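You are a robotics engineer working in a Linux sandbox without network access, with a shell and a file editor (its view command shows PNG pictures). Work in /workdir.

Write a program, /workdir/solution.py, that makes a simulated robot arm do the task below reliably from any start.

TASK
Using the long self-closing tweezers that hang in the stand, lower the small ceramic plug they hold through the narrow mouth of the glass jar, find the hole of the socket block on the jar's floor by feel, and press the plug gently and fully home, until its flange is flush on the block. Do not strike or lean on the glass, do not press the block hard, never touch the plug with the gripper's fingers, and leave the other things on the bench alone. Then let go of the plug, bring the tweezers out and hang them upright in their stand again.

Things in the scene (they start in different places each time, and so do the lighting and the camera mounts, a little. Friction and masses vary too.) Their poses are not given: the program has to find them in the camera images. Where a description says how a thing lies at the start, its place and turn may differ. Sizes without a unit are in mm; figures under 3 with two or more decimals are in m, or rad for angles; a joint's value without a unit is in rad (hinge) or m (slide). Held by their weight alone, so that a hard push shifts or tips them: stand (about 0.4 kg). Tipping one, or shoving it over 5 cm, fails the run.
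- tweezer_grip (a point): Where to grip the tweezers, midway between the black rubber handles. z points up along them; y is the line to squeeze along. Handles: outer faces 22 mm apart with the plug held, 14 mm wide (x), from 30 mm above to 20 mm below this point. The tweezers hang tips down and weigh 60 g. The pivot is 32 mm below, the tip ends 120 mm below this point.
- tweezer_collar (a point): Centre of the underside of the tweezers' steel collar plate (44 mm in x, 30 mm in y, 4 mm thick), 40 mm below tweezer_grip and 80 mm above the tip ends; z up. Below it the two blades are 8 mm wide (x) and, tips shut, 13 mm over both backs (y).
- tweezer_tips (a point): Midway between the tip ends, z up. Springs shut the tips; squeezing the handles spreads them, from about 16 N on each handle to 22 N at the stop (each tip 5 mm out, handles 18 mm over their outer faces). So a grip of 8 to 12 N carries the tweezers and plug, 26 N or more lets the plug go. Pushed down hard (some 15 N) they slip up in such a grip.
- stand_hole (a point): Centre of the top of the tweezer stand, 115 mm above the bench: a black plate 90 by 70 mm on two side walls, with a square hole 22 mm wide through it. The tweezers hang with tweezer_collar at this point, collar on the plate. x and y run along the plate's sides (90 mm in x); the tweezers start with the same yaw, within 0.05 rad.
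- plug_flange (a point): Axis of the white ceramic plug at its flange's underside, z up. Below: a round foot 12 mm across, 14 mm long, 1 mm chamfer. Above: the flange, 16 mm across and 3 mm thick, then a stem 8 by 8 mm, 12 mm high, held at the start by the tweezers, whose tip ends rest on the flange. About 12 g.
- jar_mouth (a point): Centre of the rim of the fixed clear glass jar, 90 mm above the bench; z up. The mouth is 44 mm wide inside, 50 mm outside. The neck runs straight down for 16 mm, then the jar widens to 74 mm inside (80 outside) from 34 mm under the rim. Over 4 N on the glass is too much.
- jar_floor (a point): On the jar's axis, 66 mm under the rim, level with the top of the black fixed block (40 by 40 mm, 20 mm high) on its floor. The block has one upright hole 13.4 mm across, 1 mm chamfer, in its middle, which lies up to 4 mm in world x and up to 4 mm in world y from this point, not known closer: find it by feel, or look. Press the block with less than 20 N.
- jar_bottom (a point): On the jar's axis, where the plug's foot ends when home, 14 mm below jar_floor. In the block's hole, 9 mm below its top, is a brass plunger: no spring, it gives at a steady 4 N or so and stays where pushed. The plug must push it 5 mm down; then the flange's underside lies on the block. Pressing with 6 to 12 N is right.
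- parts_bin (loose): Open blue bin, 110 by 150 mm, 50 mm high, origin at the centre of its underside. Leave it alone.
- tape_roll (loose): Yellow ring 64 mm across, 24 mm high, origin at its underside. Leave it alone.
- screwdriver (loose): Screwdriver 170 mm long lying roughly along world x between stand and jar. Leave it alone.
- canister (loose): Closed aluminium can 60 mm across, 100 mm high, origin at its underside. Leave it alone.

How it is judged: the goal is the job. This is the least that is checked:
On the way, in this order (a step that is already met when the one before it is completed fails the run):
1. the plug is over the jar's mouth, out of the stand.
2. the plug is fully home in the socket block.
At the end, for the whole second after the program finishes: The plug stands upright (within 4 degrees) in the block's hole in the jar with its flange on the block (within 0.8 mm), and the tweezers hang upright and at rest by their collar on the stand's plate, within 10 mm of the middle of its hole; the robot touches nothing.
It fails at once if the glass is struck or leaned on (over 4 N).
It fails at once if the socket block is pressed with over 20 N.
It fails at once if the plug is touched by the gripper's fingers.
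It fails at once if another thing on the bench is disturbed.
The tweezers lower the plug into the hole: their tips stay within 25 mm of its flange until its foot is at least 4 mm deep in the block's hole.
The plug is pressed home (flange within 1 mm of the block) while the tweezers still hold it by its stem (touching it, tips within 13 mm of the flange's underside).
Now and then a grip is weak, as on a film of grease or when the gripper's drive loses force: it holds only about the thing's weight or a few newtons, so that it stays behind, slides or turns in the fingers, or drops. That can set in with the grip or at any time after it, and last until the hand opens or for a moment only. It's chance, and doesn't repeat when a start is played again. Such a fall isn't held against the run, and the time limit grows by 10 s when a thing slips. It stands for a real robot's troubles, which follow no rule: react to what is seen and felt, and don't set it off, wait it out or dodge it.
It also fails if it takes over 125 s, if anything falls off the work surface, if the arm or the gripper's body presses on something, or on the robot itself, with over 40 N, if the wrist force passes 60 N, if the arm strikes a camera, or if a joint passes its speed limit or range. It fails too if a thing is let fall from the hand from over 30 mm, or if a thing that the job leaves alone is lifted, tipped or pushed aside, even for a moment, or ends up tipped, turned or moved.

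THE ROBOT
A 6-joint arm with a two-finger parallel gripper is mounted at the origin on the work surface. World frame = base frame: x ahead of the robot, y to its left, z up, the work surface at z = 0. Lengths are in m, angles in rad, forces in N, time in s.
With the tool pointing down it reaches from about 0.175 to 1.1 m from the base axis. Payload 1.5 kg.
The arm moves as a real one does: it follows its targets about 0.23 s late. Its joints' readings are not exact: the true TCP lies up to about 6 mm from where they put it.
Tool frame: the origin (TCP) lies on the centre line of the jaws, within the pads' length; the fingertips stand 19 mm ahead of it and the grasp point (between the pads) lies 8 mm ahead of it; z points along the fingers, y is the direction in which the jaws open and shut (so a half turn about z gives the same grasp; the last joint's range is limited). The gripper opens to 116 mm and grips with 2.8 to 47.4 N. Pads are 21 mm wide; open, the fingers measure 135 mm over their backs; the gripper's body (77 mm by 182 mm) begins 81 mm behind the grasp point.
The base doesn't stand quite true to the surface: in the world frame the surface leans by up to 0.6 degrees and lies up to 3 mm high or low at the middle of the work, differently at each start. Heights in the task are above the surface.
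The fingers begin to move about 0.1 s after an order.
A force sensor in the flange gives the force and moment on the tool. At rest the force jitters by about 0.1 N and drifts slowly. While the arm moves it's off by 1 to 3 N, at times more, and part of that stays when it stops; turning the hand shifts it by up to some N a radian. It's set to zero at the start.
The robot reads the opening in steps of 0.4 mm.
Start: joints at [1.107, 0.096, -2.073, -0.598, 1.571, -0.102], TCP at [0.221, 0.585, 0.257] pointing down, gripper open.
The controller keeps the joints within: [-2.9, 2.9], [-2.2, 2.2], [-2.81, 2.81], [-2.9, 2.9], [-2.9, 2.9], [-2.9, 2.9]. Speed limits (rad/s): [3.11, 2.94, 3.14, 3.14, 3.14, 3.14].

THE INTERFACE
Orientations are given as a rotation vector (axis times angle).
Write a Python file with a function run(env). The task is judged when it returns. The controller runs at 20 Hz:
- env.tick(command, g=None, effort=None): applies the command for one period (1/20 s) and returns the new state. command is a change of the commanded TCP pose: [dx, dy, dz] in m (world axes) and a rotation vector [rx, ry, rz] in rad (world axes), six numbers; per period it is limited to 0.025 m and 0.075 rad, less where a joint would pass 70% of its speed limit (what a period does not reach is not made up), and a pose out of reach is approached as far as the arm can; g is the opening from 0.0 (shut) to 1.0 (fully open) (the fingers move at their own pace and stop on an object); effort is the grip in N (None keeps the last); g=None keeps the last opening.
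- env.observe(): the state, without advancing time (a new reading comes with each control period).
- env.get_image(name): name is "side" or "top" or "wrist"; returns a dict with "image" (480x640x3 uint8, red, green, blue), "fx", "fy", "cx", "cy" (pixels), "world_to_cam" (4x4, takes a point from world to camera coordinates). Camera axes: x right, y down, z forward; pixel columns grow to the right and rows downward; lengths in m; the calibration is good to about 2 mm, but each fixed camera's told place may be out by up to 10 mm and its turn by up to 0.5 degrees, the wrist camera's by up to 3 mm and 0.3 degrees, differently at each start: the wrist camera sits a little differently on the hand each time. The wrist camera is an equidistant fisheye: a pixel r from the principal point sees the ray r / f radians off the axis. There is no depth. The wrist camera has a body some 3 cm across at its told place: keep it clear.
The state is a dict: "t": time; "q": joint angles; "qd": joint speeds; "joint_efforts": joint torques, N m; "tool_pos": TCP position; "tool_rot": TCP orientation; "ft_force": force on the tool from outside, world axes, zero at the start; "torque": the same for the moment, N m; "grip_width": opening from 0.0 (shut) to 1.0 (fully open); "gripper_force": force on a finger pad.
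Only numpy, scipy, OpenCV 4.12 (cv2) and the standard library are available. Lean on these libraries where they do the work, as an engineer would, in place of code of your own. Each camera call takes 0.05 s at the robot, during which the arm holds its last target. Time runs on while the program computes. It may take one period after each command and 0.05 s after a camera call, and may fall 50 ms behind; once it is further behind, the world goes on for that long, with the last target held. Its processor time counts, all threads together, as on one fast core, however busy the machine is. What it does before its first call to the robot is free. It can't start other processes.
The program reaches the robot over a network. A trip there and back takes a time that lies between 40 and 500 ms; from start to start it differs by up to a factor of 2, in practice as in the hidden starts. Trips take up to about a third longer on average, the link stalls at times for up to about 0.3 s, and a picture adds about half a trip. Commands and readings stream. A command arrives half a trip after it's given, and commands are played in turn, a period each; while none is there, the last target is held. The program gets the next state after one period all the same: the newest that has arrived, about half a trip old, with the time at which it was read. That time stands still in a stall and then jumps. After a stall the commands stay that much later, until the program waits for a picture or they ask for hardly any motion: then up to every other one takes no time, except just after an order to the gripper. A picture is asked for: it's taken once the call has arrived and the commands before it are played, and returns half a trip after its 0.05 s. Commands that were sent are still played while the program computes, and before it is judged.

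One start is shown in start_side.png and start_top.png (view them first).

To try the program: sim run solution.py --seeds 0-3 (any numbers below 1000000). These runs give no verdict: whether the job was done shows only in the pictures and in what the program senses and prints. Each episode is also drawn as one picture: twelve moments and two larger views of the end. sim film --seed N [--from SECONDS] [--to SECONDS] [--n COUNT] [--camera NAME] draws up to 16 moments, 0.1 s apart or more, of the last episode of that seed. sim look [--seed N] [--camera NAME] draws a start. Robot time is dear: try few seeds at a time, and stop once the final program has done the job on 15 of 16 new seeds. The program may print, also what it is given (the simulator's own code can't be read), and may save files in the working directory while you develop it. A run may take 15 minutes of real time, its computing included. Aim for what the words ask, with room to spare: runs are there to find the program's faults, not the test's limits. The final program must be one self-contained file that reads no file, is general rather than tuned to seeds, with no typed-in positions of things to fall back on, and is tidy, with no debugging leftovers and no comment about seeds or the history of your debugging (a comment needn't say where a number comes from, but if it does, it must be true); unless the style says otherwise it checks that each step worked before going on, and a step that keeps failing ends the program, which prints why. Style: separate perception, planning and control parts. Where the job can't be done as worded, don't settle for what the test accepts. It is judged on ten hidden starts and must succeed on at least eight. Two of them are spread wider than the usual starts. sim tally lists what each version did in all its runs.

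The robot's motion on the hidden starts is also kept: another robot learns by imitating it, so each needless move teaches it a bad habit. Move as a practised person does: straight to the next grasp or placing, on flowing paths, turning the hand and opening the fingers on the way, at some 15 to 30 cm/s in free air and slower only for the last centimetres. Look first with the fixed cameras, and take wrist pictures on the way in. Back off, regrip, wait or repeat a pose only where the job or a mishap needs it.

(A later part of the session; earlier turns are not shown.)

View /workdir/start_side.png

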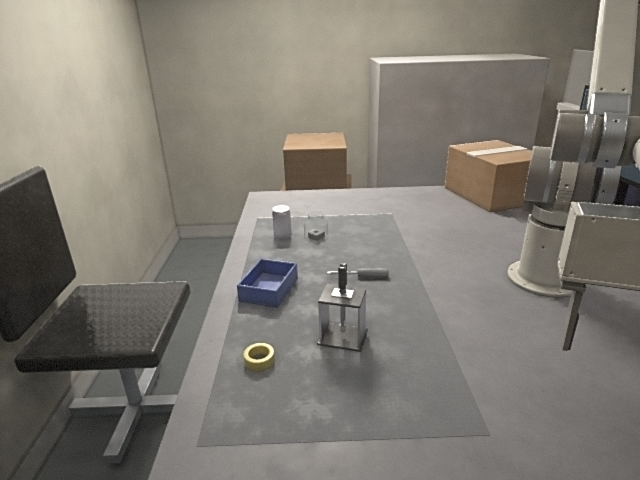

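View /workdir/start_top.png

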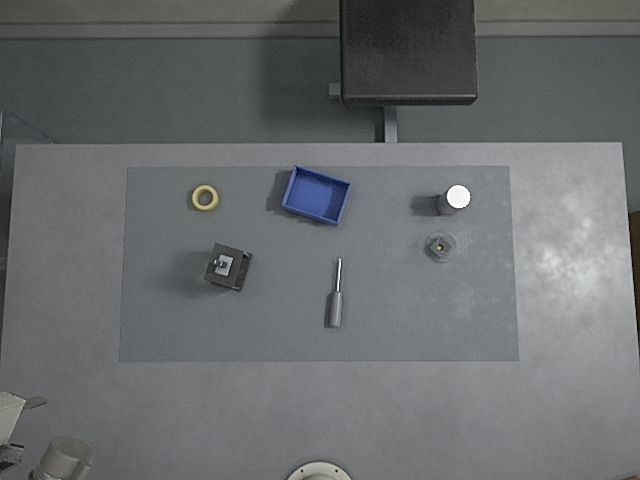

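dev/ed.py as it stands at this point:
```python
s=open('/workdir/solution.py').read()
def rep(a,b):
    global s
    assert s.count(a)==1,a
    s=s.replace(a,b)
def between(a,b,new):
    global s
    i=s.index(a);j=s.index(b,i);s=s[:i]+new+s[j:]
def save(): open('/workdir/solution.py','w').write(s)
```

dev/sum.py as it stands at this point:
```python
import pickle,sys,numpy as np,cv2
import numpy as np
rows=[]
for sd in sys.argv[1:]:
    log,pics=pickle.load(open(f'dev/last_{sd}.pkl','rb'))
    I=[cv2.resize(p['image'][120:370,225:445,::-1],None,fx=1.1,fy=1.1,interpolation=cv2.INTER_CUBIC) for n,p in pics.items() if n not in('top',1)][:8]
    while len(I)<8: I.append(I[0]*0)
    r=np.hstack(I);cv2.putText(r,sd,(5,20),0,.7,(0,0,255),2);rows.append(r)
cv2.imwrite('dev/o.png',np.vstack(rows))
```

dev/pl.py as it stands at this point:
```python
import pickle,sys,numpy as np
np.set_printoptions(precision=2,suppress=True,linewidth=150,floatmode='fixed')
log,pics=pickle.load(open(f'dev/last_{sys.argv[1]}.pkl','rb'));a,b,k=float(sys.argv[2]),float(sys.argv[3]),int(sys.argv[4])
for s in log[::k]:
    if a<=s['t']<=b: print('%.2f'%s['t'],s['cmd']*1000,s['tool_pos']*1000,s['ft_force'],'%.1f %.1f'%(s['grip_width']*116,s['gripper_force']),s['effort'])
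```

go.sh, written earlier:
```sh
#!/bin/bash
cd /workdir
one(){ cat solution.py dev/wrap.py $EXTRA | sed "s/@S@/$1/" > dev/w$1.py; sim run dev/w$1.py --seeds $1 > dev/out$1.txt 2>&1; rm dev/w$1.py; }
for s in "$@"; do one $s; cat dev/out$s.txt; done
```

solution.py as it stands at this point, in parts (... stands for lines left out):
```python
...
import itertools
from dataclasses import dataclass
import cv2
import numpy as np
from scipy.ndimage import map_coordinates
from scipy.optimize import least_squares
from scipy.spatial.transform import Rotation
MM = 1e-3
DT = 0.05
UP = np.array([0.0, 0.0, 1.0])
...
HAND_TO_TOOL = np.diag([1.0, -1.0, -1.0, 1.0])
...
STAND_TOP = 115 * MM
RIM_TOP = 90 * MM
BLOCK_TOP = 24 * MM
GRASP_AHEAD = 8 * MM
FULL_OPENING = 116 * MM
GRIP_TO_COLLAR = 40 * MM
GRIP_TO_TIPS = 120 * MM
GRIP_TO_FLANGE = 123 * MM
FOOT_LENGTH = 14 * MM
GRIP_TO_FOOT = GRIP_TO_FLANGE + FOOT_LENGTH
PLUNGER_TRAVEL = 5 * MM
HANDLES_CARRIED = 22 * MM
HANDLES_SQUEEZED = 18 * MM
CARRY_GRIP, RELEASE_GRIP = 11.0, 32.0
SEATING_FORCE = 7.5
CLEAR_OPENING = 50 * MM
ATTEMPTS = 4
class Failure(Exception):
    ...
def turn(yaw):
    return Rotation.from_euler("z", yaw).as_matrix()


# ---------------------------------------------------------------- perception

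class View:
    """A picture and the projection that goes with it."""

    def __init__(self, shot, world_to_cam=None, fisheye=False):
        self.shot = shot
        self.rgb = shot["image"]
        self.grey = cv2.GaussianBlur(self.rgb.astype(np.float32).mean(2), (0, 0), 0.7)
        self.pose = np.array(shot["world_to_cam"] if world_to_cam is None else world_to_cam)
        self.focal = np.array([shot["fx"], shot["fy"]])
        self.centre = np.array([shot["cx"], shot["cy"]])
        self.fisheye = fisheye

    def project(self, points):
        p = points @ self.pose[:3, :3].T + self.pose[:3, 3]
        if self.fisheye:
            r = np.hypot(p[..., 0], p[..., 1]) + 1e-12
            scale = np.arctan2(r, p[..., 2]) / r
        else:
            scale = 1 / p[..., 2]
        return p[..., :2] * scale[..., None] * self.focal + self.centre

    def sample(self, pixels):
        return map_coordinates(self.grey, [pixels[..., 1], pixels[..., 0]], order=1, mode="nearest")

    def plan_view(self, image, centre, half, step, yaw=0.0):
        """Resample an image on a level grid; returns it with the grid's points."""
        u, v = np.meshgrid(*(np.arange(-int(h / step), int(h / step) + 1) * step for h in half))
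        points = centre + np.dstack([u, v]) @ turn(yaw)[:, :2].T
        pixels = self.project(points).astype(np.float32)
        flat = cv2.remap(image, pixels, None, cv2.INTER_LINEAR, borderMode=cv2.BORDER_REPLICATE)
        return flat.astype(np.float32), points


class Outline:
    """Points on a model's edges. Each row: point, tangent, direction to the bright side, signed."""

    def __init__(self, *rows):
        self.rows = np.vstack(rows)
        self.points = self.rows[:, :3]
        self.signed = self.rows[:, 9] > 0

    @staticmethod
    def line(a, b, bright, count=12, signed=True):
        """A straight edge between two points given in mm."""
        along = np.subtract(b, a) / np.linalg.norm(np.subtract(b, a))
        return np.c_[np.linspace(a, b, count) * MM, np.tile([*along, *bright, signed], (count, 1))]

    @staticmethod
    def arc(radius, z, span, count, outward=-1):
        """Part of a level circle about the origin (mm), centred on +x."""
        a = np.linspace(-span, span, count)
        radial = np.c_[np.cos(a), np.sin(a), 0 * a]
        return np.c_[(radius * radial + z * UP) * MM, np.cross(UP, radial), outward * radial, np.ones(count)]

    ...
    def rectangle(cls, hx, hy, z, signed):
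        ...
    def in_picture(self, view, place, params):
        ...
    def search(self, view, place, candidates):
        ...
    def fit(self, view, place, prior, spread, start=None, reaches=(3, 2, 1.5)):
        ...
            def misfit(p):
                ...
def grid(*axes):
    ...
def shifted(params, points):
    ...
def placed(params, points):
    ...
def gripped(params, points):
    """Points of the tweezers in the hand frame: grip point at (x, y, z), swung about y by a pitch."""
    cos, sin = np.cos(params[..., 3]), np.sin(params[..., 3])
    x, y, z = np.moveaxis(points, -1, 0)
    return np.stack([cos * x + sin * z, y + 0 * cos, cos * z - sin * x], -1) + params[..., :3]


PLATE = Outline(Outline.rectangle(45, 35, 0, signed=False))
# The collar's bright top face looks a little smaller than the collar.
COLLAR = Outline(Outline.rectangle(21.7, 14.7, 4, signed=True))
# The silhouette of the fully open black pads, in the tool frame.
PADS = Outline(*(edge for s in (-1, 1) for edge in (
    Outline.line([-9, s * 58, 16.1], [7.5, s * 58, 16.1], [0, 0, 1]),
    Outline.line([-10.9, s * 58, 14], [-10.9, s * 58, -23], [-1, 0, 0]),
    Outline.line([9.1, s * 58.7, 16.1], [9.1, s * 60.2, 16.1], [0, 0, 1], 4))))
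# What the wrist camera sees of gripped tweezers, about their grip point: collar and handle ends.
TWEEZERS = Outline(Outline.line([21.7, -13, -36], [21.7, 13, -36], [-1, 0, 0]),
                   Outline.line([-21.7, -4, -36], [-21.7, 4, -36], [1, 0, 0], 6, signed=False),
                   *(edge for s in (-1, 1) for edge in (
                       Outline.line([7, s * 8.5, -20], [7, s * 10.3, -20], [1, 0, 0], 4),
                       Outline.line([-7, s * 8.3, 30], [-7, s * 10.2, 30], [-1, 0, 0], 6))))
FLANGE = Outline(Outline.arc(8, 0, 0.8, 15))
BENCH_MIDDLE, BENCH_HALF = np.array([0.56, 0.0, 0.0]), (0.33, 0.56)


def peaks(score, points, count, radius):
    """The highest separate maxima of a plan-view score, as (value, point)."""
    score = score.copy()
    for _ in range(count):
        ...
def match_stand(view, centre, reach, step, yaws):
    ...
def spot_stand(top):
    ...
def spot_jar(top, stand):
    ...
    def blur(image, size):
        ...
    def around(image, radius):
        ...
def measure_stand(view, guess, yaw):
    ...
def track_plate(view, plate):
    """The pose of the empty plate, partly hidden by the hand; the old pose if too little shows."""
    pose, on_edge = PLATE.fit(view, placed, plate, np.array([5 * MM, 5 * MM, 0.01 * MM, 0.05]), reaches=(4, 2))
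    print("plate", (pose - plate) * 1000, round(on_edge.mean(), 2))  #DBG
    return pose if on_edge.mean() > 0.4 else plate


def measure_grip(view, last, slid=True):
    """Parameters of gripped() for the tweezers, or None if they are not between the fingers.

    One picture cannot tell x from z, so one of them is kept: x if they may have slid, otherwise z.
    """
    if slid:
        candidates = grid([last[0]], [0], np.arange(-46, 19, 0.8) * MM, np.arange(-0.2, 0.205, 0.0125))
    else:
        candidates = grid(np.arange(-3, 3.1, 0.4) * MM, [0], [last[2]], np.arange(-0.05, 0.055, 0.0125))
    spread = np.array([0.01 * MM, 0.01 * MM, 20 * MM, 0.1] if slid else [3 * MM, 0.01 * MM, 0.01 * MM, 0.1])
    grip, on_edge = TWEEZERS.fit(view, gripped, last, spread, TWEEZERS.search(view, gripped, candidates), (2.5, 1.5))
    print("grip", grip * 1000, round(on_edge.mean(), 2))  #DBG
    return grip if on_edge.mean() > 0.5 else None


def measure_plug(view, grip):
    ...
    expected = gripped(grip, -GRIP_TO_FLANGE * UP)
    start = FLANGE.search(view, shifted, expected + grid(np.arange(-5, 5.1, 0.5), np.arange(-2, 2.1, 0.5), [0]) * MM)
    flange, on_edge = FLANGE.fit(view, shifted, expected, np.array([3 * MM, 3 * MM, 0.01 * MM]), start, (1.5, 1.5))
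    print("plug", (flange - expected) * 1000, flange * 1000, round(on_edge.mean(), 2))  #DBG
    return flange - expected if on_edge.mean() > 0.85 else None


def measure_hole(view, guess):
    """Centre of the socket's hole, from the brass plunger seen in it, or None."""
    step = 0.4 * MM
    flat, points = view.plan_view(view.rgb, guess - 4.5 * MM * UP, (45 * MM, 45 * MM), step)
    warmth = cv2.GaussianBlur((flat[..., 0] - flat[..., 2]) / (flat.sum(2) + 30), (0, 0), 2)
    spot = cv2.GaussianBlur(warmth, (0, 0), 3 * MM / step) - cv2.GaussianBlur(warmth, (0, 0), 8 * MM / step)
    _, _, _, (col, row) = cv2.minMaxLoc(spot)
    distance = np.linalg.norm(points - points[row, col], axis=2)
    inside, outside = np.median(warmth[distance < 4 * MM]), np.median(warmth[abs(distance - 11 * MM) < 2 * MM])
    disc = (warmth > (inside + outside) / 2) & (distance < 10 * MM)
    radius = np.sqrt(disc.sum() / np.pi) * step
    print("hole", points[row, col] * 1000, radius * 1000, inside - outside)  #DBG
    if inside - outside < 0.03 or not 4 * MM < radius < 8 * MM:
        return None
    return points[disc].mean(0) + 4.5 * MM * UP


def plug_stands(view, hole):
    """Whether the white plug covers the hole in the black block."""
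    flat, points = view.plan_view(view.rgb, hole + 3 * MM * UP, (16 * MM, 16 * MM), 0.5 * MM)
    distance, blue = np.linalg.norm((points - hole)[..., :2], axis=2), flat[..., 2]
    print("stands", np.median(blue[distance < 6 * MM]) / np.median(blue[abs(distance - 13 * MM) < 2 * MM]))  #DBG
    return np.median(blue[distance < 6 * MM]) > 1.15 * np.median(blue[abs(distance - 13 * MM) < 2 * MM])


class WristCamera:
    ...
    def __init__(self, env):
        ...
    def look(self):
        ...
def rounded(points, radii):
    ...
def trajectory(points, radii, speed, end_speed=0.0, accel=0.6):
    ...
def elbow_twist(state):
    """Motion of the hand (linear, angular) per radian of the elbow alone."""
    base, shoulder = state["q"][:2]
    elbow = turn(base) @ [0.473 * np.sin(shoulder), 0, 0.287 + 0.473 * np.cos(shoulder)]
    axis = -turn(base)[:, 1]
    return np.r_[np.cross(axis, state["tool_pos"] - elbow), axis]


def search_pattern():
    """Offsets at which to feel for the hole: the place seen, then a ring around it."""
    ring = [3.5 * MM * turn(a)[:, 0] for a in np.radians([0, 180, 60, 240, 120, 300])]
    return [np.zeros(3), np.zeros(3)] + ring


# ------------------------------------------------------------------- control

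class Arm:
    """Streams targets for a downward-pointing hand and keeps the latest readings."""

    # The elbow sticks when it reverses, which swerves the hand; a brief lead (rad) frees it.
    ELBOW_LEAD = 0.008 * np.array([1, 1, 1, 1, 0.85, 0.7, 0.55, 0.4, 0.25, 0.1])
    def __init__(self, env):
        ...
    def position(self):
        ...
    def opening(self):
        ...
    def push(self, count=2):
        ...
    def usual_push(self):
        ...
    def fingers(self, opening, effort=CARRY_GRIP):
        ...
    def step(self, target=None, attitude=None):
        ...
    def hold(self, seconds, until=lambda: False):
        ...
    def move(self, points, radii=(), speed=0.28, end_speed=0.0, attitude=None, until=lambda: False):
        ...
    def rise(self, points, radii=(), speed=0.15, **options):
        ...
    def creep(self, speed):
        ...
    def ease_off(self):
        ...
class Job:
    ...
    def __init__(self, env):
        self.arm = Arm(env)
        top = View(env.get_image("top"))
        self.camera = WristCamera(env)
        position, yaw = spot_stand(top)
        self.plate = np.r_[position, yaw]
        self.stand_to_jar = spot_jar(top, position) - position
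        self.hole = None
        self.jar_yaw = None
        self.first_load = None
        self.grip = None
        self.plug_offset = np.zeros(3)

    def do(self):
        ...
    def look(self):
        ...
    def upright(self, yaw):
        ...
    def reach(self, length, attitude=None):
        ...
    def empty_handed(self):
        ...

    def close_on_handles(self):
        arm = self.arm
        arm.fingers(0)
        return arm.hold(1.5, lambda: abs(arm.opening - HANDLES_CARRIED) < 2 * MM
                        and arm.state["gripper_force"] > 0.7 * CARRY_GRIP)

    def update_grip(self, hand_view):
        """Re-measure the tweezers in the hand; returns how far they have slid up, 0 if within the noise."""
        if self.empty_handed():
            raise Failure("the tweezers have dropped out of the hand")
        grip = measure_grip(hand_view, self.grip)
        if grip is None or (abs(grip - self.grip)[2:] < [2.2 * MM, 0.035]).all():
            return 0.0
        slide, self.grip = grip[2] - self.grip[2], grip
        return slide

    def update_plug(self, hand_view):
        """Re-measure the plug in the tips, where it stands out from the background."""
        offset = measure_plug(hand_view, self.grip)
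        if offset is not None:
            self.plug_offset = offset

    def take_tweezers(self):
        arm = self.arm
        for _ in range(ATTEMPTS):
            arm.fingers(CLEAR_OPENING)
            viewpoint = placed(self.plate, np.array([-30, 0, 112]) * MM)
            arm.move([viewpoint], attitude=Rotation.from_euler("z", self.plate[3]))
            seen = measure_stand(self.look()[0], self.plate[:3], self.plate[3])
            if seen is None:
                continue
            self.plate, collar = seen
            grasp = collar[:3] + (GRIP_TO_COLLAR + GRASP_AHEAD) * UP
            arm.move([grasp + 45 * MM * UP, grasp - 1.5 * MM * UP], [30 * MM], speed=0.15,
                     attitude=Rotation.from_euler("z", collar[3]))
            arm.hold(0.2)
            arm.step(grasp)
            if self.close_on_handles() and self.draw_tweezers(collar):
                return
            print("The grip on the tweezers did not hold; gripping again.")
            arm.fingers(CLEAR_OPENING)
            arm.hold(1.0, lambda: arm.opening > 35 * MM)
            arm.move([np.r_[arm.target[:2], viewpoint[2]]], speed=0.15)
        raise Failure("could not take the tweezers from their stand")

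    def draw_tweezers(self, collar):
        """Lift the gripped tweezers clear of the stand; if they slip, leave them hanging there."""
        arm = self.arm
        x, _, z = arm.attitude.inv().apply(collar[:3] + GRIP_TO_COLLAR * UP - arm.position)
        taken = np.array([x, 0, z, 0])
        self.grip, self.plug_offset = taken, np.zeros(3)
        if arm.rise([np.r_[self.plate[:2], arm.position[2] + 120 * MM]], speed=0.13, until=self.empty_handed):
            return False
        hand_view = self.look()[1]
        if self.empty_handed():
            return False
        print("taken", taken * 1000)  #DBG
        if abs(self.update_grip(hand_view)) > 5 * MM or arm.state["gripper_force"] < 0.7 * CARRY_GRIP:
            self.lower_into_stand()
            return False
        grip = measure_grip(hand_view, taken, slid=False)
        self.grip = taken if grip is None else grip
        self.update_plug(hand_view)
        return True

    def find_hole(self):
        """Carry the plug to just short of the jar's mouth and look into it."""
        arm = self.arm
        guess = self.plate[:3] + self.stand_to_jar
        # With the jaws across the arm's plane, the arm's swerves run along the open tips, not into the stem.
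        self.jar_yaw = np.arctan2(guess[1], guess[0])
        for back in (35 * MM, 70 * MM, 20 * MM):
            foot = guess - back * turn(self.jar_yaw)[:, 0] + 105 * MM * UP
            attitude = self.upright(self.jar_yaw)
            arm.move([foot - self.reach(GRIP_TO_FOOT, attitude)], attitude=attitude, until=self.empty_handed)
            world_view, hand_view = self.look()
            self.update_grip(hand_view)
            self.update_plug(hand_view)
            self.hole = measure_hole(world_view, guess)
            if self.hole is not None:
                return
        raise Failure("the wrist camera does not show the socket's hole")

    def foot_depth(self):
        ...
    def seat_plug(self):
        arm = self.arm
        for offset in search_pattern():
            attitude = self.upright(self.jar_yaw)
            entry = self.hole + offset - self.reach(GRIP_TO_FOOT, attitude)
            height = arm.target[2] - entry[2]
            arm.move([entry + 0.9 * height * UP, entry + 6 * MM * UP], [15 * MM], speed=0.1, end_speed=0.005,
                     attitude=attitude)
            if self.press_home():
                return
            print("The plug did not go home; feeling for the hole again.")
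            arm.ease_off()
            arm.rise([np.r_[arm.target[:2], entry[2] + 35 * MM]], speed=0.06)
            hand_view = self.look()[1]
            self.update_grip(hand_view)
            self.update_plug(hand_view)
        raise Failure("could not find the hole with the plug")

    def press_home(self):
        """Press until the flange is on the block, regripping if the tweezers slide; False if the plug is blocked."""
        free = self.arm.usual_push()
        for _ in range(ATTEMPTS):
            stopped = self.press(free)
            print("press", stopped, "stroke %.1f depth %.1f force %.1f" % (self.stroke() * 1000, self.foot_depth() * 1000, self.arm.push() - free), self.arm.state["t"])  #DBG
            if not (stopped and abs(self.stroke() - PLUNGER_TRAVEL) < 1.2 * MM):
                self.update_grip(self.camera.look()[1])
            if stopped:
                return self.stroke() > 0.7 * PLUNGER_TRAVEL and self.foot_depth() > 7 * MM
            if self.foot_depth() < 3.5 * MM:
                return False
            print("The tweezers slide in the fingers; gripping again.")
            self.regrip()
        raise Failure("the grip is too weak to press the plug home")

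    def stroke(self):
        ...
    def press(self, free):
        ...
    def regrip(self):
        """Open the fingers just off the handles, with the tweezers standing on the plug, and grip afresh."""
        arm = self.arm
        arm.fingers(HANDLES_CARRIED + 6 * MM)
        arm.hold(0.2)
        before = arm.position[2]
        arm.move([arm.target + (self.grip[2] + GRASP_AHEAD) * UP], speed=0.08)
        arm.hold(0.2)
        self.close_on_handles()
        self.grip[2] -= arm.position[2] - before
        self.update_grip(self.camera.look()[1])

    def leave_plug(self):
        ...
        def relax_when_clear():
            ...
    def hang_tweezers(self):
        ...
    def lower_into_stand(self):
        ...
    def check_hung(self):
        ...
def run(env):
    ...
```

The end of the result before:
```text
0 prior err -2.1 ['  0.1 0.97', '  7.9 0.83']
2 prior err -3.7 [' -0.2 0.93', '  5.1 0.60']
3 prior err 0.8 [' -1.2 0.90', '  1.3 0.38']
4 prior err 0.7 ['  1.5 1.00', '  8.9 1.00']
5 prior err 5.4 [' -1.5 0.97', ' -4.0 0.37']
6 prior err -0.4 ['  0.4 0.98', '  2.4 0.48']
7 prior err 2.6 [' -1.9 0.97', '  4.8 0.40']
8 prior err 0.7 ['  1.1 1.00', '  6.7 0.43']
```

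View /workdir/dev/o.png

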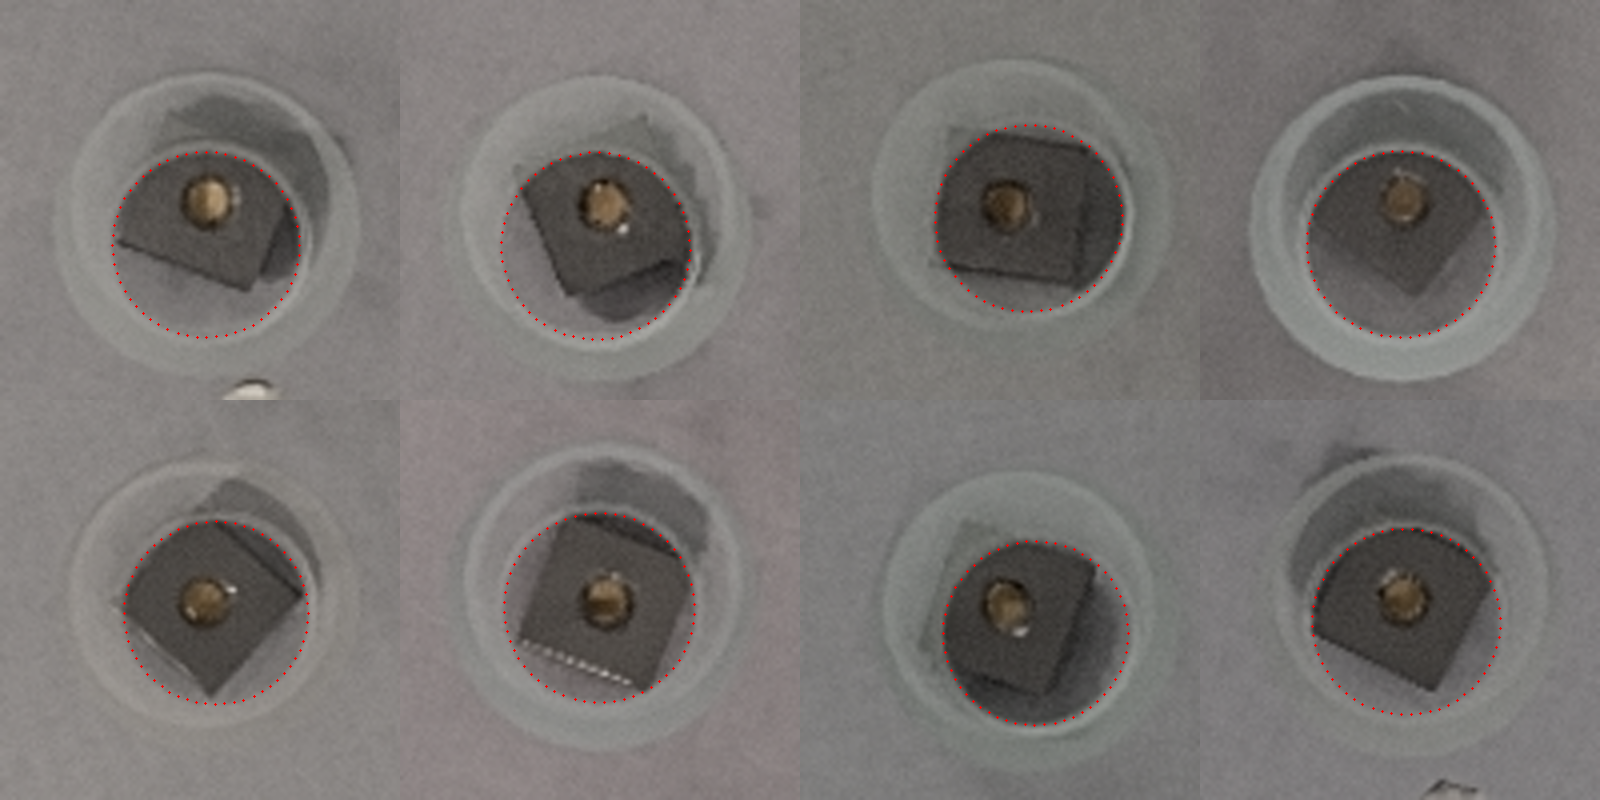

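```bash
cd /workdir/dev; python3 - <<'E'
from ed import *
rep('''PLATE = Outline(Outline.rectangle(45, 35, 0, signed=False))
# The collar's bright top face looks a little smaller than the collar.
''','''# In pictures the dark plate looks a little larger than it is, the bright collar a little smaller.
PLATE = Outline(Outline.rectangle(45.2, 35.2, 0, signed=False))
''')
rep("BENCH_MIDDLE, BENCH_HALF","MOUTH = Outline(Outline.arc(22, 66, 3.09, 60, outward=1))\nBENCH_MIDDLE, BENCH_HALF") if False else None
rep("FLANGE = Outline(Outline.arc(8, 0, 0.8, 15))\n","""FLANGE = Outline(Outline.arc(8, 0, 0.8, 15, outward=-1))
# The inner edge of the jar's mouth, about the point jar_floor.
MOUTH = Outline(Outline.arc(22, 66, 3.09, 60, outward=1))
""")
rep("count, outward=-1):","count, outward):")
rep('centred on +x."""','centred on +x; outward is 1 if bright outside, else -1."""')
between("def measure_grip","def measure_hole",'''def measure_grip(view, x):
    """Parameters of gripped() for the tweezers, or None if they are not between the fingers.

    One picture cannot tell x from z, so x is given: the tweezers may have slid along themselves or swung.
    """
    start = TWEEZERS.search(view, gripped, grid([x], [0], np.arange(-46, 19, 0.8) * MM, np.arange(-0.2, 0.205, 0.0125)))
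    grip, on_edge = TWEEZERS.fit(view, gripped, start, np.array([0.01 * MM, 0.01 * MM, 20 * MM, 0.1]), reaches=(2.5, 1.5))
    print("grip", grip * 1000, round(on_edge.mean(), 2))  #DBG
    return grip if on_edge.mean() > 0.5 else None


def measure_plug(view, grip):
    """How far the plug's flange, seen against the dark stand, is off the tweezers' axis; zero if it does not show."""
    expected = gripped(grip, -GRIP_TO_FLANGE * UP)
    start = FLANGE.search(view, shifted, expected + grid(*[np.arange(-2, 2.1, 0.5) * MM] * 2, [0]))
    flange, on_edge = FLANGE.fit(view, shifted, expected, np.array([3 * MM, 3 * MM, 0.01 * MM]), start, (1.5, 1.5))
    print("plug", (flange - expected) * 1000, flange * 1000, round(on_edge.mean(), 2))  #DBG
    return flange - expected if on_edge.mean() > 0.85 else np.zeros(3)


''')
rep('''def measure_hole(view, guess):
    """Centre of the socket's hole, from the brass plunger seen in it, or None."""''','''def find_brass(view, guess):
    """Centre of the socket's hole at the guess's height, from the brass plunger seen in it, or None."""''')
rep("def plug_stands",'''def measure_hole(view, guess):
    """Centre of the top of the socket's hole, its height taken from the size of the jar's mouth, or None."""
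    hole = find_brass(view, guess)
    if hole is None:
        return None
    start = MOUTH.search(view, shifted, hole + grid(*[np.arange(-8, 9)] * 2, [-8, -4, 0, 4, 8]) * MM)
    floor, on_edge = MOUTH.fit(view, shifted, hole, np.array([5, 5, 20]) * MM, start, (2, 1.5))
    print("mouth", (floor - hole) * 1000, round(on_edge.mean(), 2))  #DBG
    return find_brass(view, floor) if on_edge.mean() > 0.6 else None


def plug_stands''')
between("    def update_grip","    def take_tweezers",'''    def update_grip(self, hand_view, touched=False):
        """Follow the tweezers' movement in the hand since the last picture.

        Changing light alone mimics small movements, so these count only after the tips have touched something.
        """
        if self.empty_handed():
            raise Failure("the tweezers have dropped out of the hand")
        seen = measure_grip(hand_view, self.grip[0])
        if seen is not None:
            change, self.grip_seen = seen - self.grip_seen, seen
            if touched or abs(change[2]) > 2.2 * MM or abs(change[3]) > 0.035:
                self.grip = self.grip + change

''')
between("        taken = np.array([x, 0, z, 0])","        if arm.rise([np.r_[self.plate",'''        self.grip, self.plug_offset = np.array([x, 0, z, 0]), np.zeros(3)
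''')
between('''        print("taken"''','''    def find_hole''','''        print("taken", self.grip * 1000)  #DBG
        self.grip_seen = measure_grip(hand_view, x)
        if self.grip_seen is None:
            self.grip_seen = self.grip
        if abs(self.grip_seen[2] - z) > 4 * MM or arm.state["gripper_force"] < 0.7 * CARRY_GRIP:
            self.grip = self.grip_seen
            self.lower_into_stand()
            return False
        self.plug_offset = measure_plug(hand_view, self.grip)
        return True

''')
rep('''        self.grip = None
''','''        self.grip = None
        self.grip_seen = None
''')
rep("""            hand_view = self.look()[1]
            self.update_grip(hand_view)
            self.update_plug(hand_view)
""","""            self.update_grip(self.look()[1], touched=True)
""")
rep("            self.update_plug(hand_view)\n","")
rep("""                self.update_grip(self.camera.look()[1])
            if stopped:""","""                self.update_grip(self.camera.look()[1], touched=True)
            if stopped:""")
rep("""        self.grip[2] -= arm.position[2] - before
        self.update_grip(self.camera.look()[1])""","""        self.update_grip(self.camera.look()[1], touched=True)""")
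rep("        before = arm.position[2]\n","")
between("def search_pattern","# ------------------------------------------------------------------- control",'''def search_pattern(yaw):
    """Offsets at which to feel for the hole: the place seen, a ring around it, then further along the line of sight."""
    spots = [(0, 0)] + [(3.5, angle) for angle in (0, 180, 60, 240, 120, 300)] + [(6.5, 0), (6.5, 180)]
    return [radius * MM * turn(yaw + np.radians(angle))[:, 0] for radius, angle in spots]


''')
rep("in search_pattern():","in search_pattern(self.jar_yaw):")
rep("entry + 6 * MM * UP]","entry + 4 * MM * UP]")
save()
E
cd ..; dev/go.sh 6 9 10 11 12 13 14 15 | grep -v -e mount -e drawn -e '1 run' -e printed; python3 dev/sum.py 6 9 10 11 12 13 14 15
```

```text
seed 6: ran (30.19 s, 0.33 s of it while the program computed)
  peaks (forces smoothed over 0.04 s; joint_speed as a share of its limit): {'wrist_N': 9.7, 'joint_speed': 0.23}
    stand [ 498.96 -155.47  120.14 -340.92] 0.97 [ 497.65 -155.93  120.14 -378.81] 0.97
    taken [-0.44  0.   -8.85  0.  ]
    grip [-0.44 -0.   -9.79  9.77] 1.0
    plug [-0.65 -0.05  0.  ] [  -1.09   -0.05 -131.85] 1.0
    grip [-0.44 -0.   -9.59 12.2 ] 0.97
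    hole [489.62 181.19  24.64] 6.652654100056177 0.118693456
    mouth [3.92 2.08 2.17] 1.0
    hole [489.92 181.3   26.81] 6.6411608796675035 0.11844492
    press True stroke 5.3 depth 16.0 force 9.1 18.75
    grip [-0.44 -0.   -9.42 16.59] 0.97
    stands 2.3285713
    grip [-0.44  0.   -9.71 11.8 ] 0.95
    plate [ 0.08 -0.12 -0.    3.91] 0.73
    hung -0.2 force 2.7
    stand [ 499.29 -155.55  121.85 -344.5 ] 0.94 [ 500.79 -155.88  121.85 -333.35] 0.84
    Done: the plug is home and the tweezers hang in their stand.
seed 9: ran (29.6 s, 0.33 s of it while the program computed)
  peaks (forces smoothed over 0.04 s; joint_speed as a share of its limit): {'wrist_N': 9.44, 'joint_speed': 0.17}
    stand [499.65 253.51 116.3  385.33] 0.86 [499.46 253.66 116.3  344.9 ] 0.89
    taken [-0.72  0.   -8.75  0.  ]
    grip [-0.72  0.   -8.1  12.95] 1.0
    plug [-1.01 -0.01  0.  ] [  -1.73   -0.01 -131.75] 1.0
    grip [-0.72  0.   -8.06 13.73] 0.97
    hole [ 649.38 -295.45   20.8 ] 6.422846818149977 0.07438233
    mouth [ 1.91 -0.91  2.53] 0.92
    hole [ 649.8  -295.58   23.33] 6.391050351476197 0.07402717
    press True stroke 5.3 depth 16.1 force 9.1 17.55
    grip [-0.72 -0.   -7.61 24.18] 0.84
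    stands 2.3
    grip [-0.72  0.   -7.75 21.35] 0.79
    plate [ 0.09  0.4  -0.   -0.75] 0.78
    hung -0.1 force 1.6
    stand [499.9  254.08 118.08 386.62] 0.95 [501.24 254.77 118.08 391.81] 0.72
    Done: the plug is home and the tweezers hang in their stand.
seed 10: ran (28.84 s, 0.2 s of it while the program computed)
  peaks (forces smoothed over 0.04 s; joint_speed as a share of its limit): {'wrist_N': 9.86, 'joint_speed': 0.2}
    stand [ 634.02 -181.93  117.17   13.43] 0.81 [ 635.27 -181.16  117.17   12.47] 0.88
    taken [-0.72  0.   -9.7   0.  ]
    grip [-0.72  0.   -8.89 19.13] 0.89
    plug [-1.09  0.24  0.  ] [  -1.81    0.24 -132.7 ] 1.0
    grip [-0.72  0.   -8.85 20.61] 0.84
    hole [495.62  98.25  21.67] 7.576122931728413 0.11028459
    mouth [ 4.26 -1.84  4.01] 0.98
    hole [496.33  98.51  25.68] 7.528919214044567 0.10989175
    press True stroke 5.3 depth 16.2 force 9.2 18.1667
    grip [-0.72 -0.   -8.77 21.5 ] 0.89
    stands 2.49375
    grip [-0.72  0.   -8.93 17.95] 0.84
    plate [-0.42  0.2  -0.   -0.37] 0.67
    hung -0.2 force 2.6
    stand [ 633.2  -181.87  115.94   13.81] 0.89 [ 634.1  -181.26  115.94    0.04] 0.86
    Done: the plug is home and the tweezers hang in their stand.
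seed 11: ran (45.05 s, 0.24 s of it while the program computed)
  peaks (forces smoothed over 0.04 s; joint_speed as a share of its limit): {'wrist_N': 10.4, 'joint_speed': 0.3}
    stand [ 377.31 -302.57  113.88 -828.  ] 0.86 [ 377.19 -302.78  113.88 -810.49] 0.83
    taken [-0.36  0.   -8.89  0.  ]
    grip [-0.36  0.   -5.27 17.72] 0.79
    plug [-1.23 -0.24  0.  ] [  -1.6    -0.24 -131.89] 1.0
    grip [-0.36  0.   -5.29 18.5 ] 0.82
    hole [484.01 382.13  18.38] 6.383076486422923 0.118966535
    mouth [-2.45  0.53  0.37] 0.98
    hole [484.19 382.15  18.74] 6.37908581614449 0.118829876
    press True stroke 0.4 depth 3.0 force 6.1 17.3333
    grip [-0.36 -0.   -5.14 39.37] 0.79
    The plug did not go home; feeling for the hole again.
    grip [-0.36  0.   -4.65 32.96] 0.79
    press True stroke -0.3 depth 2.3 force 6.8 22.9833
    grip [-0.36  0.   -4.77 45.43] 0.79
    The plug did not go home; feeling for the hole again.
    grip [-0.36  0.   -5.09 40.69] 0.82
    press True stroke 14.2 depth 16.9 force 9.3 32.0583
    grip [-0.36  0.   -4.8  45.42] 0.82
    grip [-0.36  0.   -5.   42.43] 0.84
    stands 2.3731344
    grip [-0.36  0.   -5.29 35.76] 0.71
    plate [ 0.07  0.65 -0.    3.74] 0.69
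    hung 0.4 force 2.6
    stand [ 377.55 -301.45  116.02 -824.78] 0.92 [ 378.33 -302.64  116.02 -821.74] 0.88
    Done: the plug is home and the tweezers hang in their stand.
seed 12: ran (30.37 s, 0.28 s of it while the program computed)
  peaks (forces smoothed over 0.04 s; joint_speed as a share of its limit): {'wrist_N': 10.22, 'joint_speed': 0.27}
    stand [ 540.31  176.05  117.45 -504.36] 0.94 [ 540.47  174.79  117.45 -540.66] 0.88
    taken [-0.51  0.   -9.43  0.  ]
    grip [ -0.51   0.    -9.23 -16.43] 0.71
    plug [ 0.97 -0.5  -0.  ] [   0.46   -0.5  -132.43] 1.0
    grip [-0.51  0.   -8.62 -2.27] 0.97
    hole [ 426.26 -104.15   21.95] 6.430771369983393 0.13574833
    mouth [ 0.24 -2.65  2.85] 0.93
    hole [ 426.49 -104.07   24.81] 6.387064663310888 0.1360202
    press True stroke 5.3 depth 16.3 force 9.3 18.6083
    grip [-0.51  0.   -8.6  -2.01] 0.84
    stands 3.275862
    grip [-0.51  0.   -8.87 -7.05] 0.79
    plate [-0.18  0.11 -0.    0.16] 0.69
    hung -0.2 force 2.3
    stand [ 540.21  175.98  117.47 -503.49] 0.98 [ 541.68  176.91  117.47 -508.32] 0.84
    Done: the plug is home and the tweezers hang in their stand.
seed 13: ran (32.02 s, 0.32 s of it while the program computed)
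  peaks (forces smoothed over 0.04 s; joint_speed as a share of its limit): {'wrist_N': 9.96, 'joint_speed': 0.17}
    stand [ 520.91  276.47  121.44 -100.2 ] 0.81 [ 521.15  276.44  121.44 -133.02] 0.83
    taken [-0.55  0.   -9.24  0.  ]
    grip [ -0.56  -0.   -10.91  11.24] 0.89
    plug [-0.44 -0.44  0.  ] [  -0.99   -0.44 -132.24] 1.0
    grip [ -0.55  -0.   -10.72  15.03] 0.92
    hole [ 580.83 -278.95   25.94] 6.841365774789752 0.09793497
    mouth [ 1.33  2.94 -1.17] 0.95
    hole [ 580.37 -279.     24.77] 6.841365774789752 0.09819226
    press True stroke 5.3 depth 15.2 force 9.3 19.175
    grip [ -0.55  -0.   -10.4   23.15] 0.76
    stands 2.2875
    grip [ -0.56  -0.   -10.69  17.45] 0.74
    plate [-0.27 -0.26 -0.    3.06] 0.62
    hung -0.2 force 2.6
    stand [520.25 276.49 119.69 -96.41] 0.95 [522.   277.35 119.69 -98.7 ] 0.83
    Done: the plug is home and the tweezers hang in their stand.
seed 14: ran (26.29 s, 0.2 s of it while the program computed)
  peaks (forces smoothed over 0.04 s; joint_speed as a share of its limit): {'wrist_N': 9.52, 'joint_speed': 0.17}
    stand [610.31 162.19 116.57 -30.77] 0.91 [610.63 162.63 116.57 -17.58] 0.88
    taken [-0.76  0.   -9.38  0.  ]
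    grip [-0.76  0.   -8.04 -3.94] 0.79
    plug [ 0.43 -0.47 -0.  ] [  -0.32   -0.47 -132.38] 1.0
    grip [-0.76  0.   -7.95 -2.51] 0.76
    hole [ 499.57 -167.57   21.07] 6.633487669849642 0.08340791
    mouth [ 2.52 -0.07 -0.26] 0.82
    hole [ 499.56 -167.78   20.81] 6.648825234069915 0.08357395
    press True stroke 5.3 depth 13.2 force 9.4 15.7583
    grip [-0.76  0.   -7.89 -2.28] 0.79
    stands 2.6923077
    grip [-0.76  0.   -7.94 -1.27] 0.79
    plate [-0.37  0.15 -0.   -1.87] 0.78
    hung -0.2 force 2.3
    stand [609.82 162.13 115.92 -28.46] 0.98 [610.64 162.91 115.92 -41.13] 0.83
    Done: the plug is home and the tweezers hang in their stand.
seed 15: ran (31.83 s, 0.18 s of it while the program computed)
  peaks (forces smoothed over 0.04 s; joint_speed as a share of its limit): {'wrist_N': 10.55, 'joint_speed': 0.21}
    stand [ 555.62 -211.44  113.74 -162.91] 0.8 [ 556.98 -211.32  113.74 -168.94] 0.89
    taken [-0.6   0.   -9.08  0.  ]
    grip [-0.6   0.   -8.35  6.53] 0.71
    plug [-1.15  0.65  0.  ] [  -1.74    0.65 -132.08] 1.0
    grip [-0.6   0.   -7.64 13.33] 0.79
    hole [443.93 210.82  18.24] 6.8858870631123095 0.09969717
    mouth [1.31 1.54 2.03] 0.92
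    hole [444.01 210.68  20.27] 6.852523214833555 0.09960024
    press True stroke 5.3 depth 13.1 force 9.2 19.7333
    grip [-0.6   0.   -7.59 29.17] 0.87
    stands 2.3285713
    grip [-0.6   0.   -8.44  9.82] 0.76
    plate [-0.96  0.93 -0.   -4.72] 0.61
    hung -0.2 force 3.8
    stand [ 555.21 -210.51  114.69 -162.57] 0.86 [ 555.37 -210.64  114.69 -168.39] 0.84
    Done: the plug is home and the tweezers hang in their stand.
```

```bash
cd /workdir; python3 dev/pl.py 11 3 9 3;  python3 dev/pl.py 11 15.5 18 2; python3 dev/pl.py 11 26 32.5 3; python3 dev/sum.py 11 15 12
```

View /workdir/dev/o.png

```text
3.03 [290.40  96.47 239.94] [270.23 254.14 248.04] [-0.28  0.54  0.77] 50.1 0.0 11.0
3.20 [296.29  55.05 238.52] [276.96 208.14 246.29] [-2.53  0.21  0.06] 50.1 0.0 11.0
3.34 [302.19  13.63 237.10] [282.74 169.07 244.81] [-1.75  1.64 -0.07] 50.1 0.0 11.0
3.43 [308.08 -27.79 235.68] [286.50 143.79 243.86] [0.04 1.54 0.62] 50.1 0.0 11.0
3.64 [313.97 -69.22 234.26] [295.05  86.35 241.78] [-1.88  3.57  0.89] 50.1 0.0 11.0
3.72 [ 319.86 -110.64  232.84] [298.09  65.64 241.04] [-3.15  3.21  0.06] 50.1 0.0 11.0
3.92 [ 325.75 -152.06  231.42] [303.84  12.60 239.05] [-1.13  3.56 -0.47] 50.1 0.0 11.0
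4.10 [ 331.65 -193.48  229.99] [306.99 -30.69 233.39] [-1.72  0.46 -0.79] 50.1 0.0 11.0
4.22 [ 337.34 -233.53  228.62] [307.46 -47.89 230.50] [-2.57  3.74 -0.15] 50.1 0.0 11.0
4.38 [ 341.43 -262.29  227.63] [312.58 -76.96 230.87] [-1.17  3.82  0.21] 50.1 0.0 11.0
4.53 [ 343.64 -277.77  227.10] [ 317.93 -112.07  230.08] [-2.60  3.84  0.08] 50.1 0.0 11.0
4.70 [ 344.06 -280.72  227.00] [ 324.55 -158.73  228.79] [-2.82  3.58 -0.79] 50.1 0.0 11.0
5.47 [ 346.22 -282.17  225.68] [ 343.47 -277.89  227.62] [-1.81  3.76  0.06] 50.1 0.0 11.0
5.62 [ 357.56 -289.71  218.80] [ 344.00 -279.06  227.75] [-1.72  4.13  0.07] 50.1 0.0 11.0
5.75 [ 371.74 -299.16  205.94] [ 344.19 -279.64  227.78] [-1.64  3.76  0.28] 50.1 0.0 11.0
5.87 [ 377.14 -302.75  185.92] [ 344.52 -280.16  227.72] [-1.49  3.69  0.42] 50.1 0.0 11.0
6.09 [ 377.19 -302.78  166.93] [ 351.28 -287.39  223.52] [-2.59  3.87  1.11] 50.1 0.0 11.0
6.22 [ 377.19 -302.78  160.38] [ 360.84 -294.97  216.26] [-1.67  4.15  0.79] 50.1 0.0 11.0
6.39 [ 377.19 -302.78  160.38] [ 372.12 -302.80  198.49] [-2.22  4.00 -0.18] 50.1 0.0 11.0
6.53 [ 377.19 -302.78  161.88] [ 377.71 -307.44  183.45] [-2.00  3.62 -0.12] 50.1 0.0 11.0
6.68 [ 377.19 -302.78  161.88] [ 378.92 -307.88  170.52] [-1.50  3.92 -0.20] 50.1 0.0 11.0
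6.84 [ 377.19 -302.78  161.88] [ 377.69 -304.47  163.87] [-1.72  4.30 -0.43] 50.1 0.0 11.0
6.99 [ 377.19 -302.78  161.88] [ 377.80 -303.29  163.07] [-1.35  3.98  0.29] 47.1 0.0 11.0
7.12 [ 377.19 -302.78  161.88] [ 377.88 -302.91  162.92] [-1.97  4.10  0.36] 31.7 0.0 11.0
7.28 [ 380.49 -306.24  166.67] [ 377.78 -302.73  162.77] [-2.02  3.68  1.32] 21.9 11.0 11.0
7.44 [ 380.50 -306.22  177.73] [ 377.79 -302.72  162.77] [-1.87  3.67  1.25] 21.9 11.0 11.0
7.58 [ 379.03 -304.63  195.31] [ 377.78 -302.72  162.76] [-2.02  3.70  1.36] 21.9 11.0 11.0
7.73 [ 377.57 -303.04  212.99] [ 377.77 -302.72  162.80] [-1.74  3.60  0.58] 21.9 11.0 11.0
7.86 [ 377.26 -302.66  232.04] [ 376.38 -301.25  164.75] [-1.70  3.90 -1.62] 21.9 11.0 11.0
8.03 [ 377.28 -302.63  251.48] [ 377.96 -302.91  182.62] [-1.85  3.21 -0.78] 21.9 11.0 11.0
8.18 [ 377.29 -302.59  270.83] [ 377.59 -302.52  201.64] [-1.48  3.96 -0.91] 21.9 11.0 11.0
8.33 [ 377.31 -302.57  281.89] [ 376.67 -301.54  219.46] [-1.70  3.43 -1.06] 21.9 11.0 11.0
8.49 [ 377.31 -302.57  282.76] [ 376.51 -301.39  239.59] [-0.98  3.49 -1.22] 21.9 11.0 11.0
15.52 [485.35 383.19 169.29] [485.55 383.58 172.11] [-1.62  0.60 -0.31] 21.9 11.0 11.0
15.62 [485.35 383.19 168.79] [485.58 383.58 171.97] [-1.31  0.67 -0.30] 21.9 11.0 11.0
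15.73 [485.35 383.19 168.38] [485.59 383.59 171.73] [-1.13  0.41  0.13] 21.9 11.0 11.0
15.82 [485.35 383.19 168.11] [485.59 383.57 171.50] [-1.10  0.25 -0.24] 21.9 11.0 11.0
15.91 [485.35 383.19 167.89] [485.60 383.59 171.22] [-1.31  0.32 -0.21] 21.9 11.0 11.0
16.03 [485.35 383.19 167.52] [485.58 383.58 170.66] [-1.23  0.60 -0.27] 21.9 11.0 11.0
16.13 [485.35 383.19 167.02] [485.57 383.57 170.17] [-1.19  0.32 -0.44] 21.9 11.0 11.0
16.19 [485.35 383.19 166.55] [485.56 383.58 169.88] [-1.17  0.52 -0.28] 21.9 11.0 11.0
16.33 [485.35 383.19 166.14] [485.57 383.56 169.25] [-0.80  0.51 -0.21] 21.9 11.0 11.0
16.36 [485.35 383.19 165.71] [485.57 383.57 169.15] [-0.80  0.67 -0.36] 21.9 11.0 11.0
16.50 [485.35 383.19 165.45] [485.58 383.59 168.56] [-1.20  0.26 -0.32] 21.9 11.0 11.0
16.62 [485.35 383.19 164.95] [485.58 383.59 167.98] [-1.19  0.49 -0.55] 21.9 11.0 11.0
16.73 [485.35 383.19 164.45] [485.59 383.58 167.56] [-1.67  0.46 -0.37] 21.9 11.0 11.0
16.82 [485.35 383.19 163.95] [485.57 383.58 167.19] [-1.67  0.44 -0.62] 21.9 11.0 11.0
16.90 [485.35 383.19 163.49] [485.59 383.58 166.90] [-1.30  0.77 -0.29] 21.9 11.0 11.0
17.02 [485.35 383.19 163.22] [485.67 383.65 166.57] [-1.51  0.22  1.07] 21.9 11.0 11.0
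17.12 [485.35 383.19 163.05] [485.90 383.78 166.47] [-1.93 -0.19  2.45] 21.9 11.0 11.0
17.22 [485.35 383.19 162.90] [486.09 383.91 166.34] [-2.24 -0.58  4.62] 21.9 11.0 11.0
17.28 [485.35 383.19 162.74] [486.21 383.99 166.18] [-2.73 -0.41  5.85] 21.9 11.0 11.0
17.92 [485.35 383.19 166.08] [486.76 384.40 165.47] [-2.15 -0.13  7.37] 21.9 11.0 11.0
26.02 [484.99 382.91 172.39] [484.67 383.84 174.83] [-1.36  0.24 -0.63] 21.9 11.0 11.0
26.23 [484.99 382.91 171.64] [485.19 383.82 174.50] [-1.84  0.13 -0.13] 21.9 11.0 11.0
26.37 [484.99 382.91 170.89] [485.39 383.34 174.15] [-1.80  0.15 -0.41] 21.9 11.0 11.0
26.52 [484.99 382.91 170.40] [485.37 383.25 173.61] [-1.58  0.20 -0.42] 21.9 11.0 11.0
26.68 [484.99 382.91 169.65] [485.29 383.21 172.81] [-1.62  0.17 -0.36] 21.9 11.0 11.0
26.82 [484.99 382.91 168.90] [485.29 383.19 172.11] [-1.19  0.62 -0.44] 21.9 11.0 11.0
26.98 [484.99 382.91 168.27] [485.28 383.19 171.52] [-1.37  0.44 -0.61] 21.9 11.0 11.0
27.12 [484.99 382.91 167.74] [485.31 383.20 171.05] [-1.35  0.23 -0.34] 21.9 11.0 11.0
27.26 [484.99 382.91 167.19] [485.28 383.20 170.42] [-0.99  0.34 -0.35] 21.9 11.0 11.0
27.40 [484.99 382.91 166.44] [485.29 383.20 169.73] [-1.22  0.59 -0.50] 21.9 11.0 11.0
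27.57 [484.99 382.91 165.75] [485.30 383.18 168.99] [-1.46  0.29 -0.74] 21.9 11.0 11.0
27.72 [484.99 382.91 165.17] [485.30 383.20 168.47] [-1.25  0.11 -0.40] 21.9 11.0 11.0
27.86 [484.99 382.91 164.50] [485.27 383.19 167.74] [-1.30  0.14 -0.40] 21.9 11.0 11.0
28.01 [484.99 382.91 163.99] [485.27 383.19 167.00] [-1.18  0.61 -0.35] 21.9 11.0 11.0
28.09 [484.99 382.91 163.24] [485.29 383.19 166.63] [-1.37  0.52 -0.02] 21.9 11.0 11.0
28.32 [484.99 382.91 162.63] [485.29 383.20 165.69] [-1.71  0.47  0.15] 21.9 11.0 11.0
28.45 [484.99 382.91 161.88] [485.26 383.18 165.22] [-1.56  0.69 -0.20] 21.9 11.0 11.0
28.62 [484.99 382.91 161.44] [485.31 383.20 164.72] [-1.82  0.97 -0.31] 21.9 11.0 11.0
28.76 [484.99 382.91 160.80] [485.30 383.20 164.02] [-1.72  0.69 -0.20] 21.9 11.0 11.0
28.93 [484.99 382.91 160.05] [485.27 383.19 163.12] [-1.16  0.21 -0.21] 21.9 11.0 11.0
29.07 [484.99 382.91 159.30] [485.27 383.20 162.55] [-1.36  0.27 -0.19] 21.9 11.0 11.0
29.19 [484.99 382.91 158.73] [485.24 383.26 162.09] [-1.71  0.32 -0.10] 21.9 11.0 11.0
29.36 [484.99 382.91 158.17] [485.24 383.28 161.36] [-1.49  0.32 -0.15] 21.9 11.0 11.0
29.52 [484.99 382.91 157.42] [485.25 383.27 160.55] [-1.31  0.04 -0.02] 21.9 11.0 11.0
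29.64 [484.99 382.91 156.68] [485.22 383.27 160.00] [-1.48  0.39 -0.26] 21.9 11.0 11.0
29.82 [484.99 382.91 156.04] [485.25 383.26 159.36] [-1.32  0.41 -0.07] 21.9 11.0 11.0
29.98 [484.99 382.91 155.42] [485.23 383.26 158.66] [-1.51  0.46  0.06] 21.9 11.0 11.0
30.08 [484.99 382.91 154.91] [485.24 383.26 158.23] [-1.60  0.25 -0.06] 21.9 11.0 11.0
30.27 [484.99 382.91 154.46] [485.24 383.27 157.47] [-1.54  0.63 -0.50] 21.9 11.0 11.0
30.41 [484.99 382.91 153.80] [485.55 383.48 157.28] [-1.66  0.67  2.65] 21.9 11.0 11.0
30.57 [484.99 382.91 153.57] [485.73 383.59 156.81] [-1.63  0.56  3.73] 21.9 11.0 11.0
30.72 [484.99 382.91 152.92] [485.75 383.60 156.21] [-1.81  0.57  3.57] 21.9 11.0 11.0
30.87 [484.99 382.91 152.26] [485.51 383.43 155.35] [-1.80  0.43  4.09] 21.9 11.0 11.0
31.02 [484.99 382.91 151.51] [485.32 383.32 154.63] [-1.01  0.47  3.53] 21.9 11.0 11.0
31.14 [484.99 382.91 150.88] [485.34 383.33 154.26] [-1.05  0.73  3.94] 21.9 11.0 11.0
31.32 [484.99 382.91 150.64] [485.30 383.29 153.58] [-1.18  0.56  3.67] 21.9 11.0 11.0
31.46 [484.99 382.91 150.46] [485.30 383.29 152.98] [-1.24  0.81  3.60] 21.9 11.0 11.0
31.62 [484.99 382.91 150.28] [485.29 383.31 152.22] [-1.05  0.57  4.97] 21.9 11.0 11.0
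31.77 [484.99 382.91 150.10] [485.57 383.48 152.13] [-1.42  0.50  6.60] 21.9 11.0 11.0
31.89 [484.99 382.91 150.10] [485.67 383.56 152.06] [-1.45  0.44  7.47] 21.9 11.0 11.0
32.06 [484.99 382.91 150.10] [485.79 383.63 152.03] [-1.87  0.42  8.37] 21.9 11.0 11.0
```

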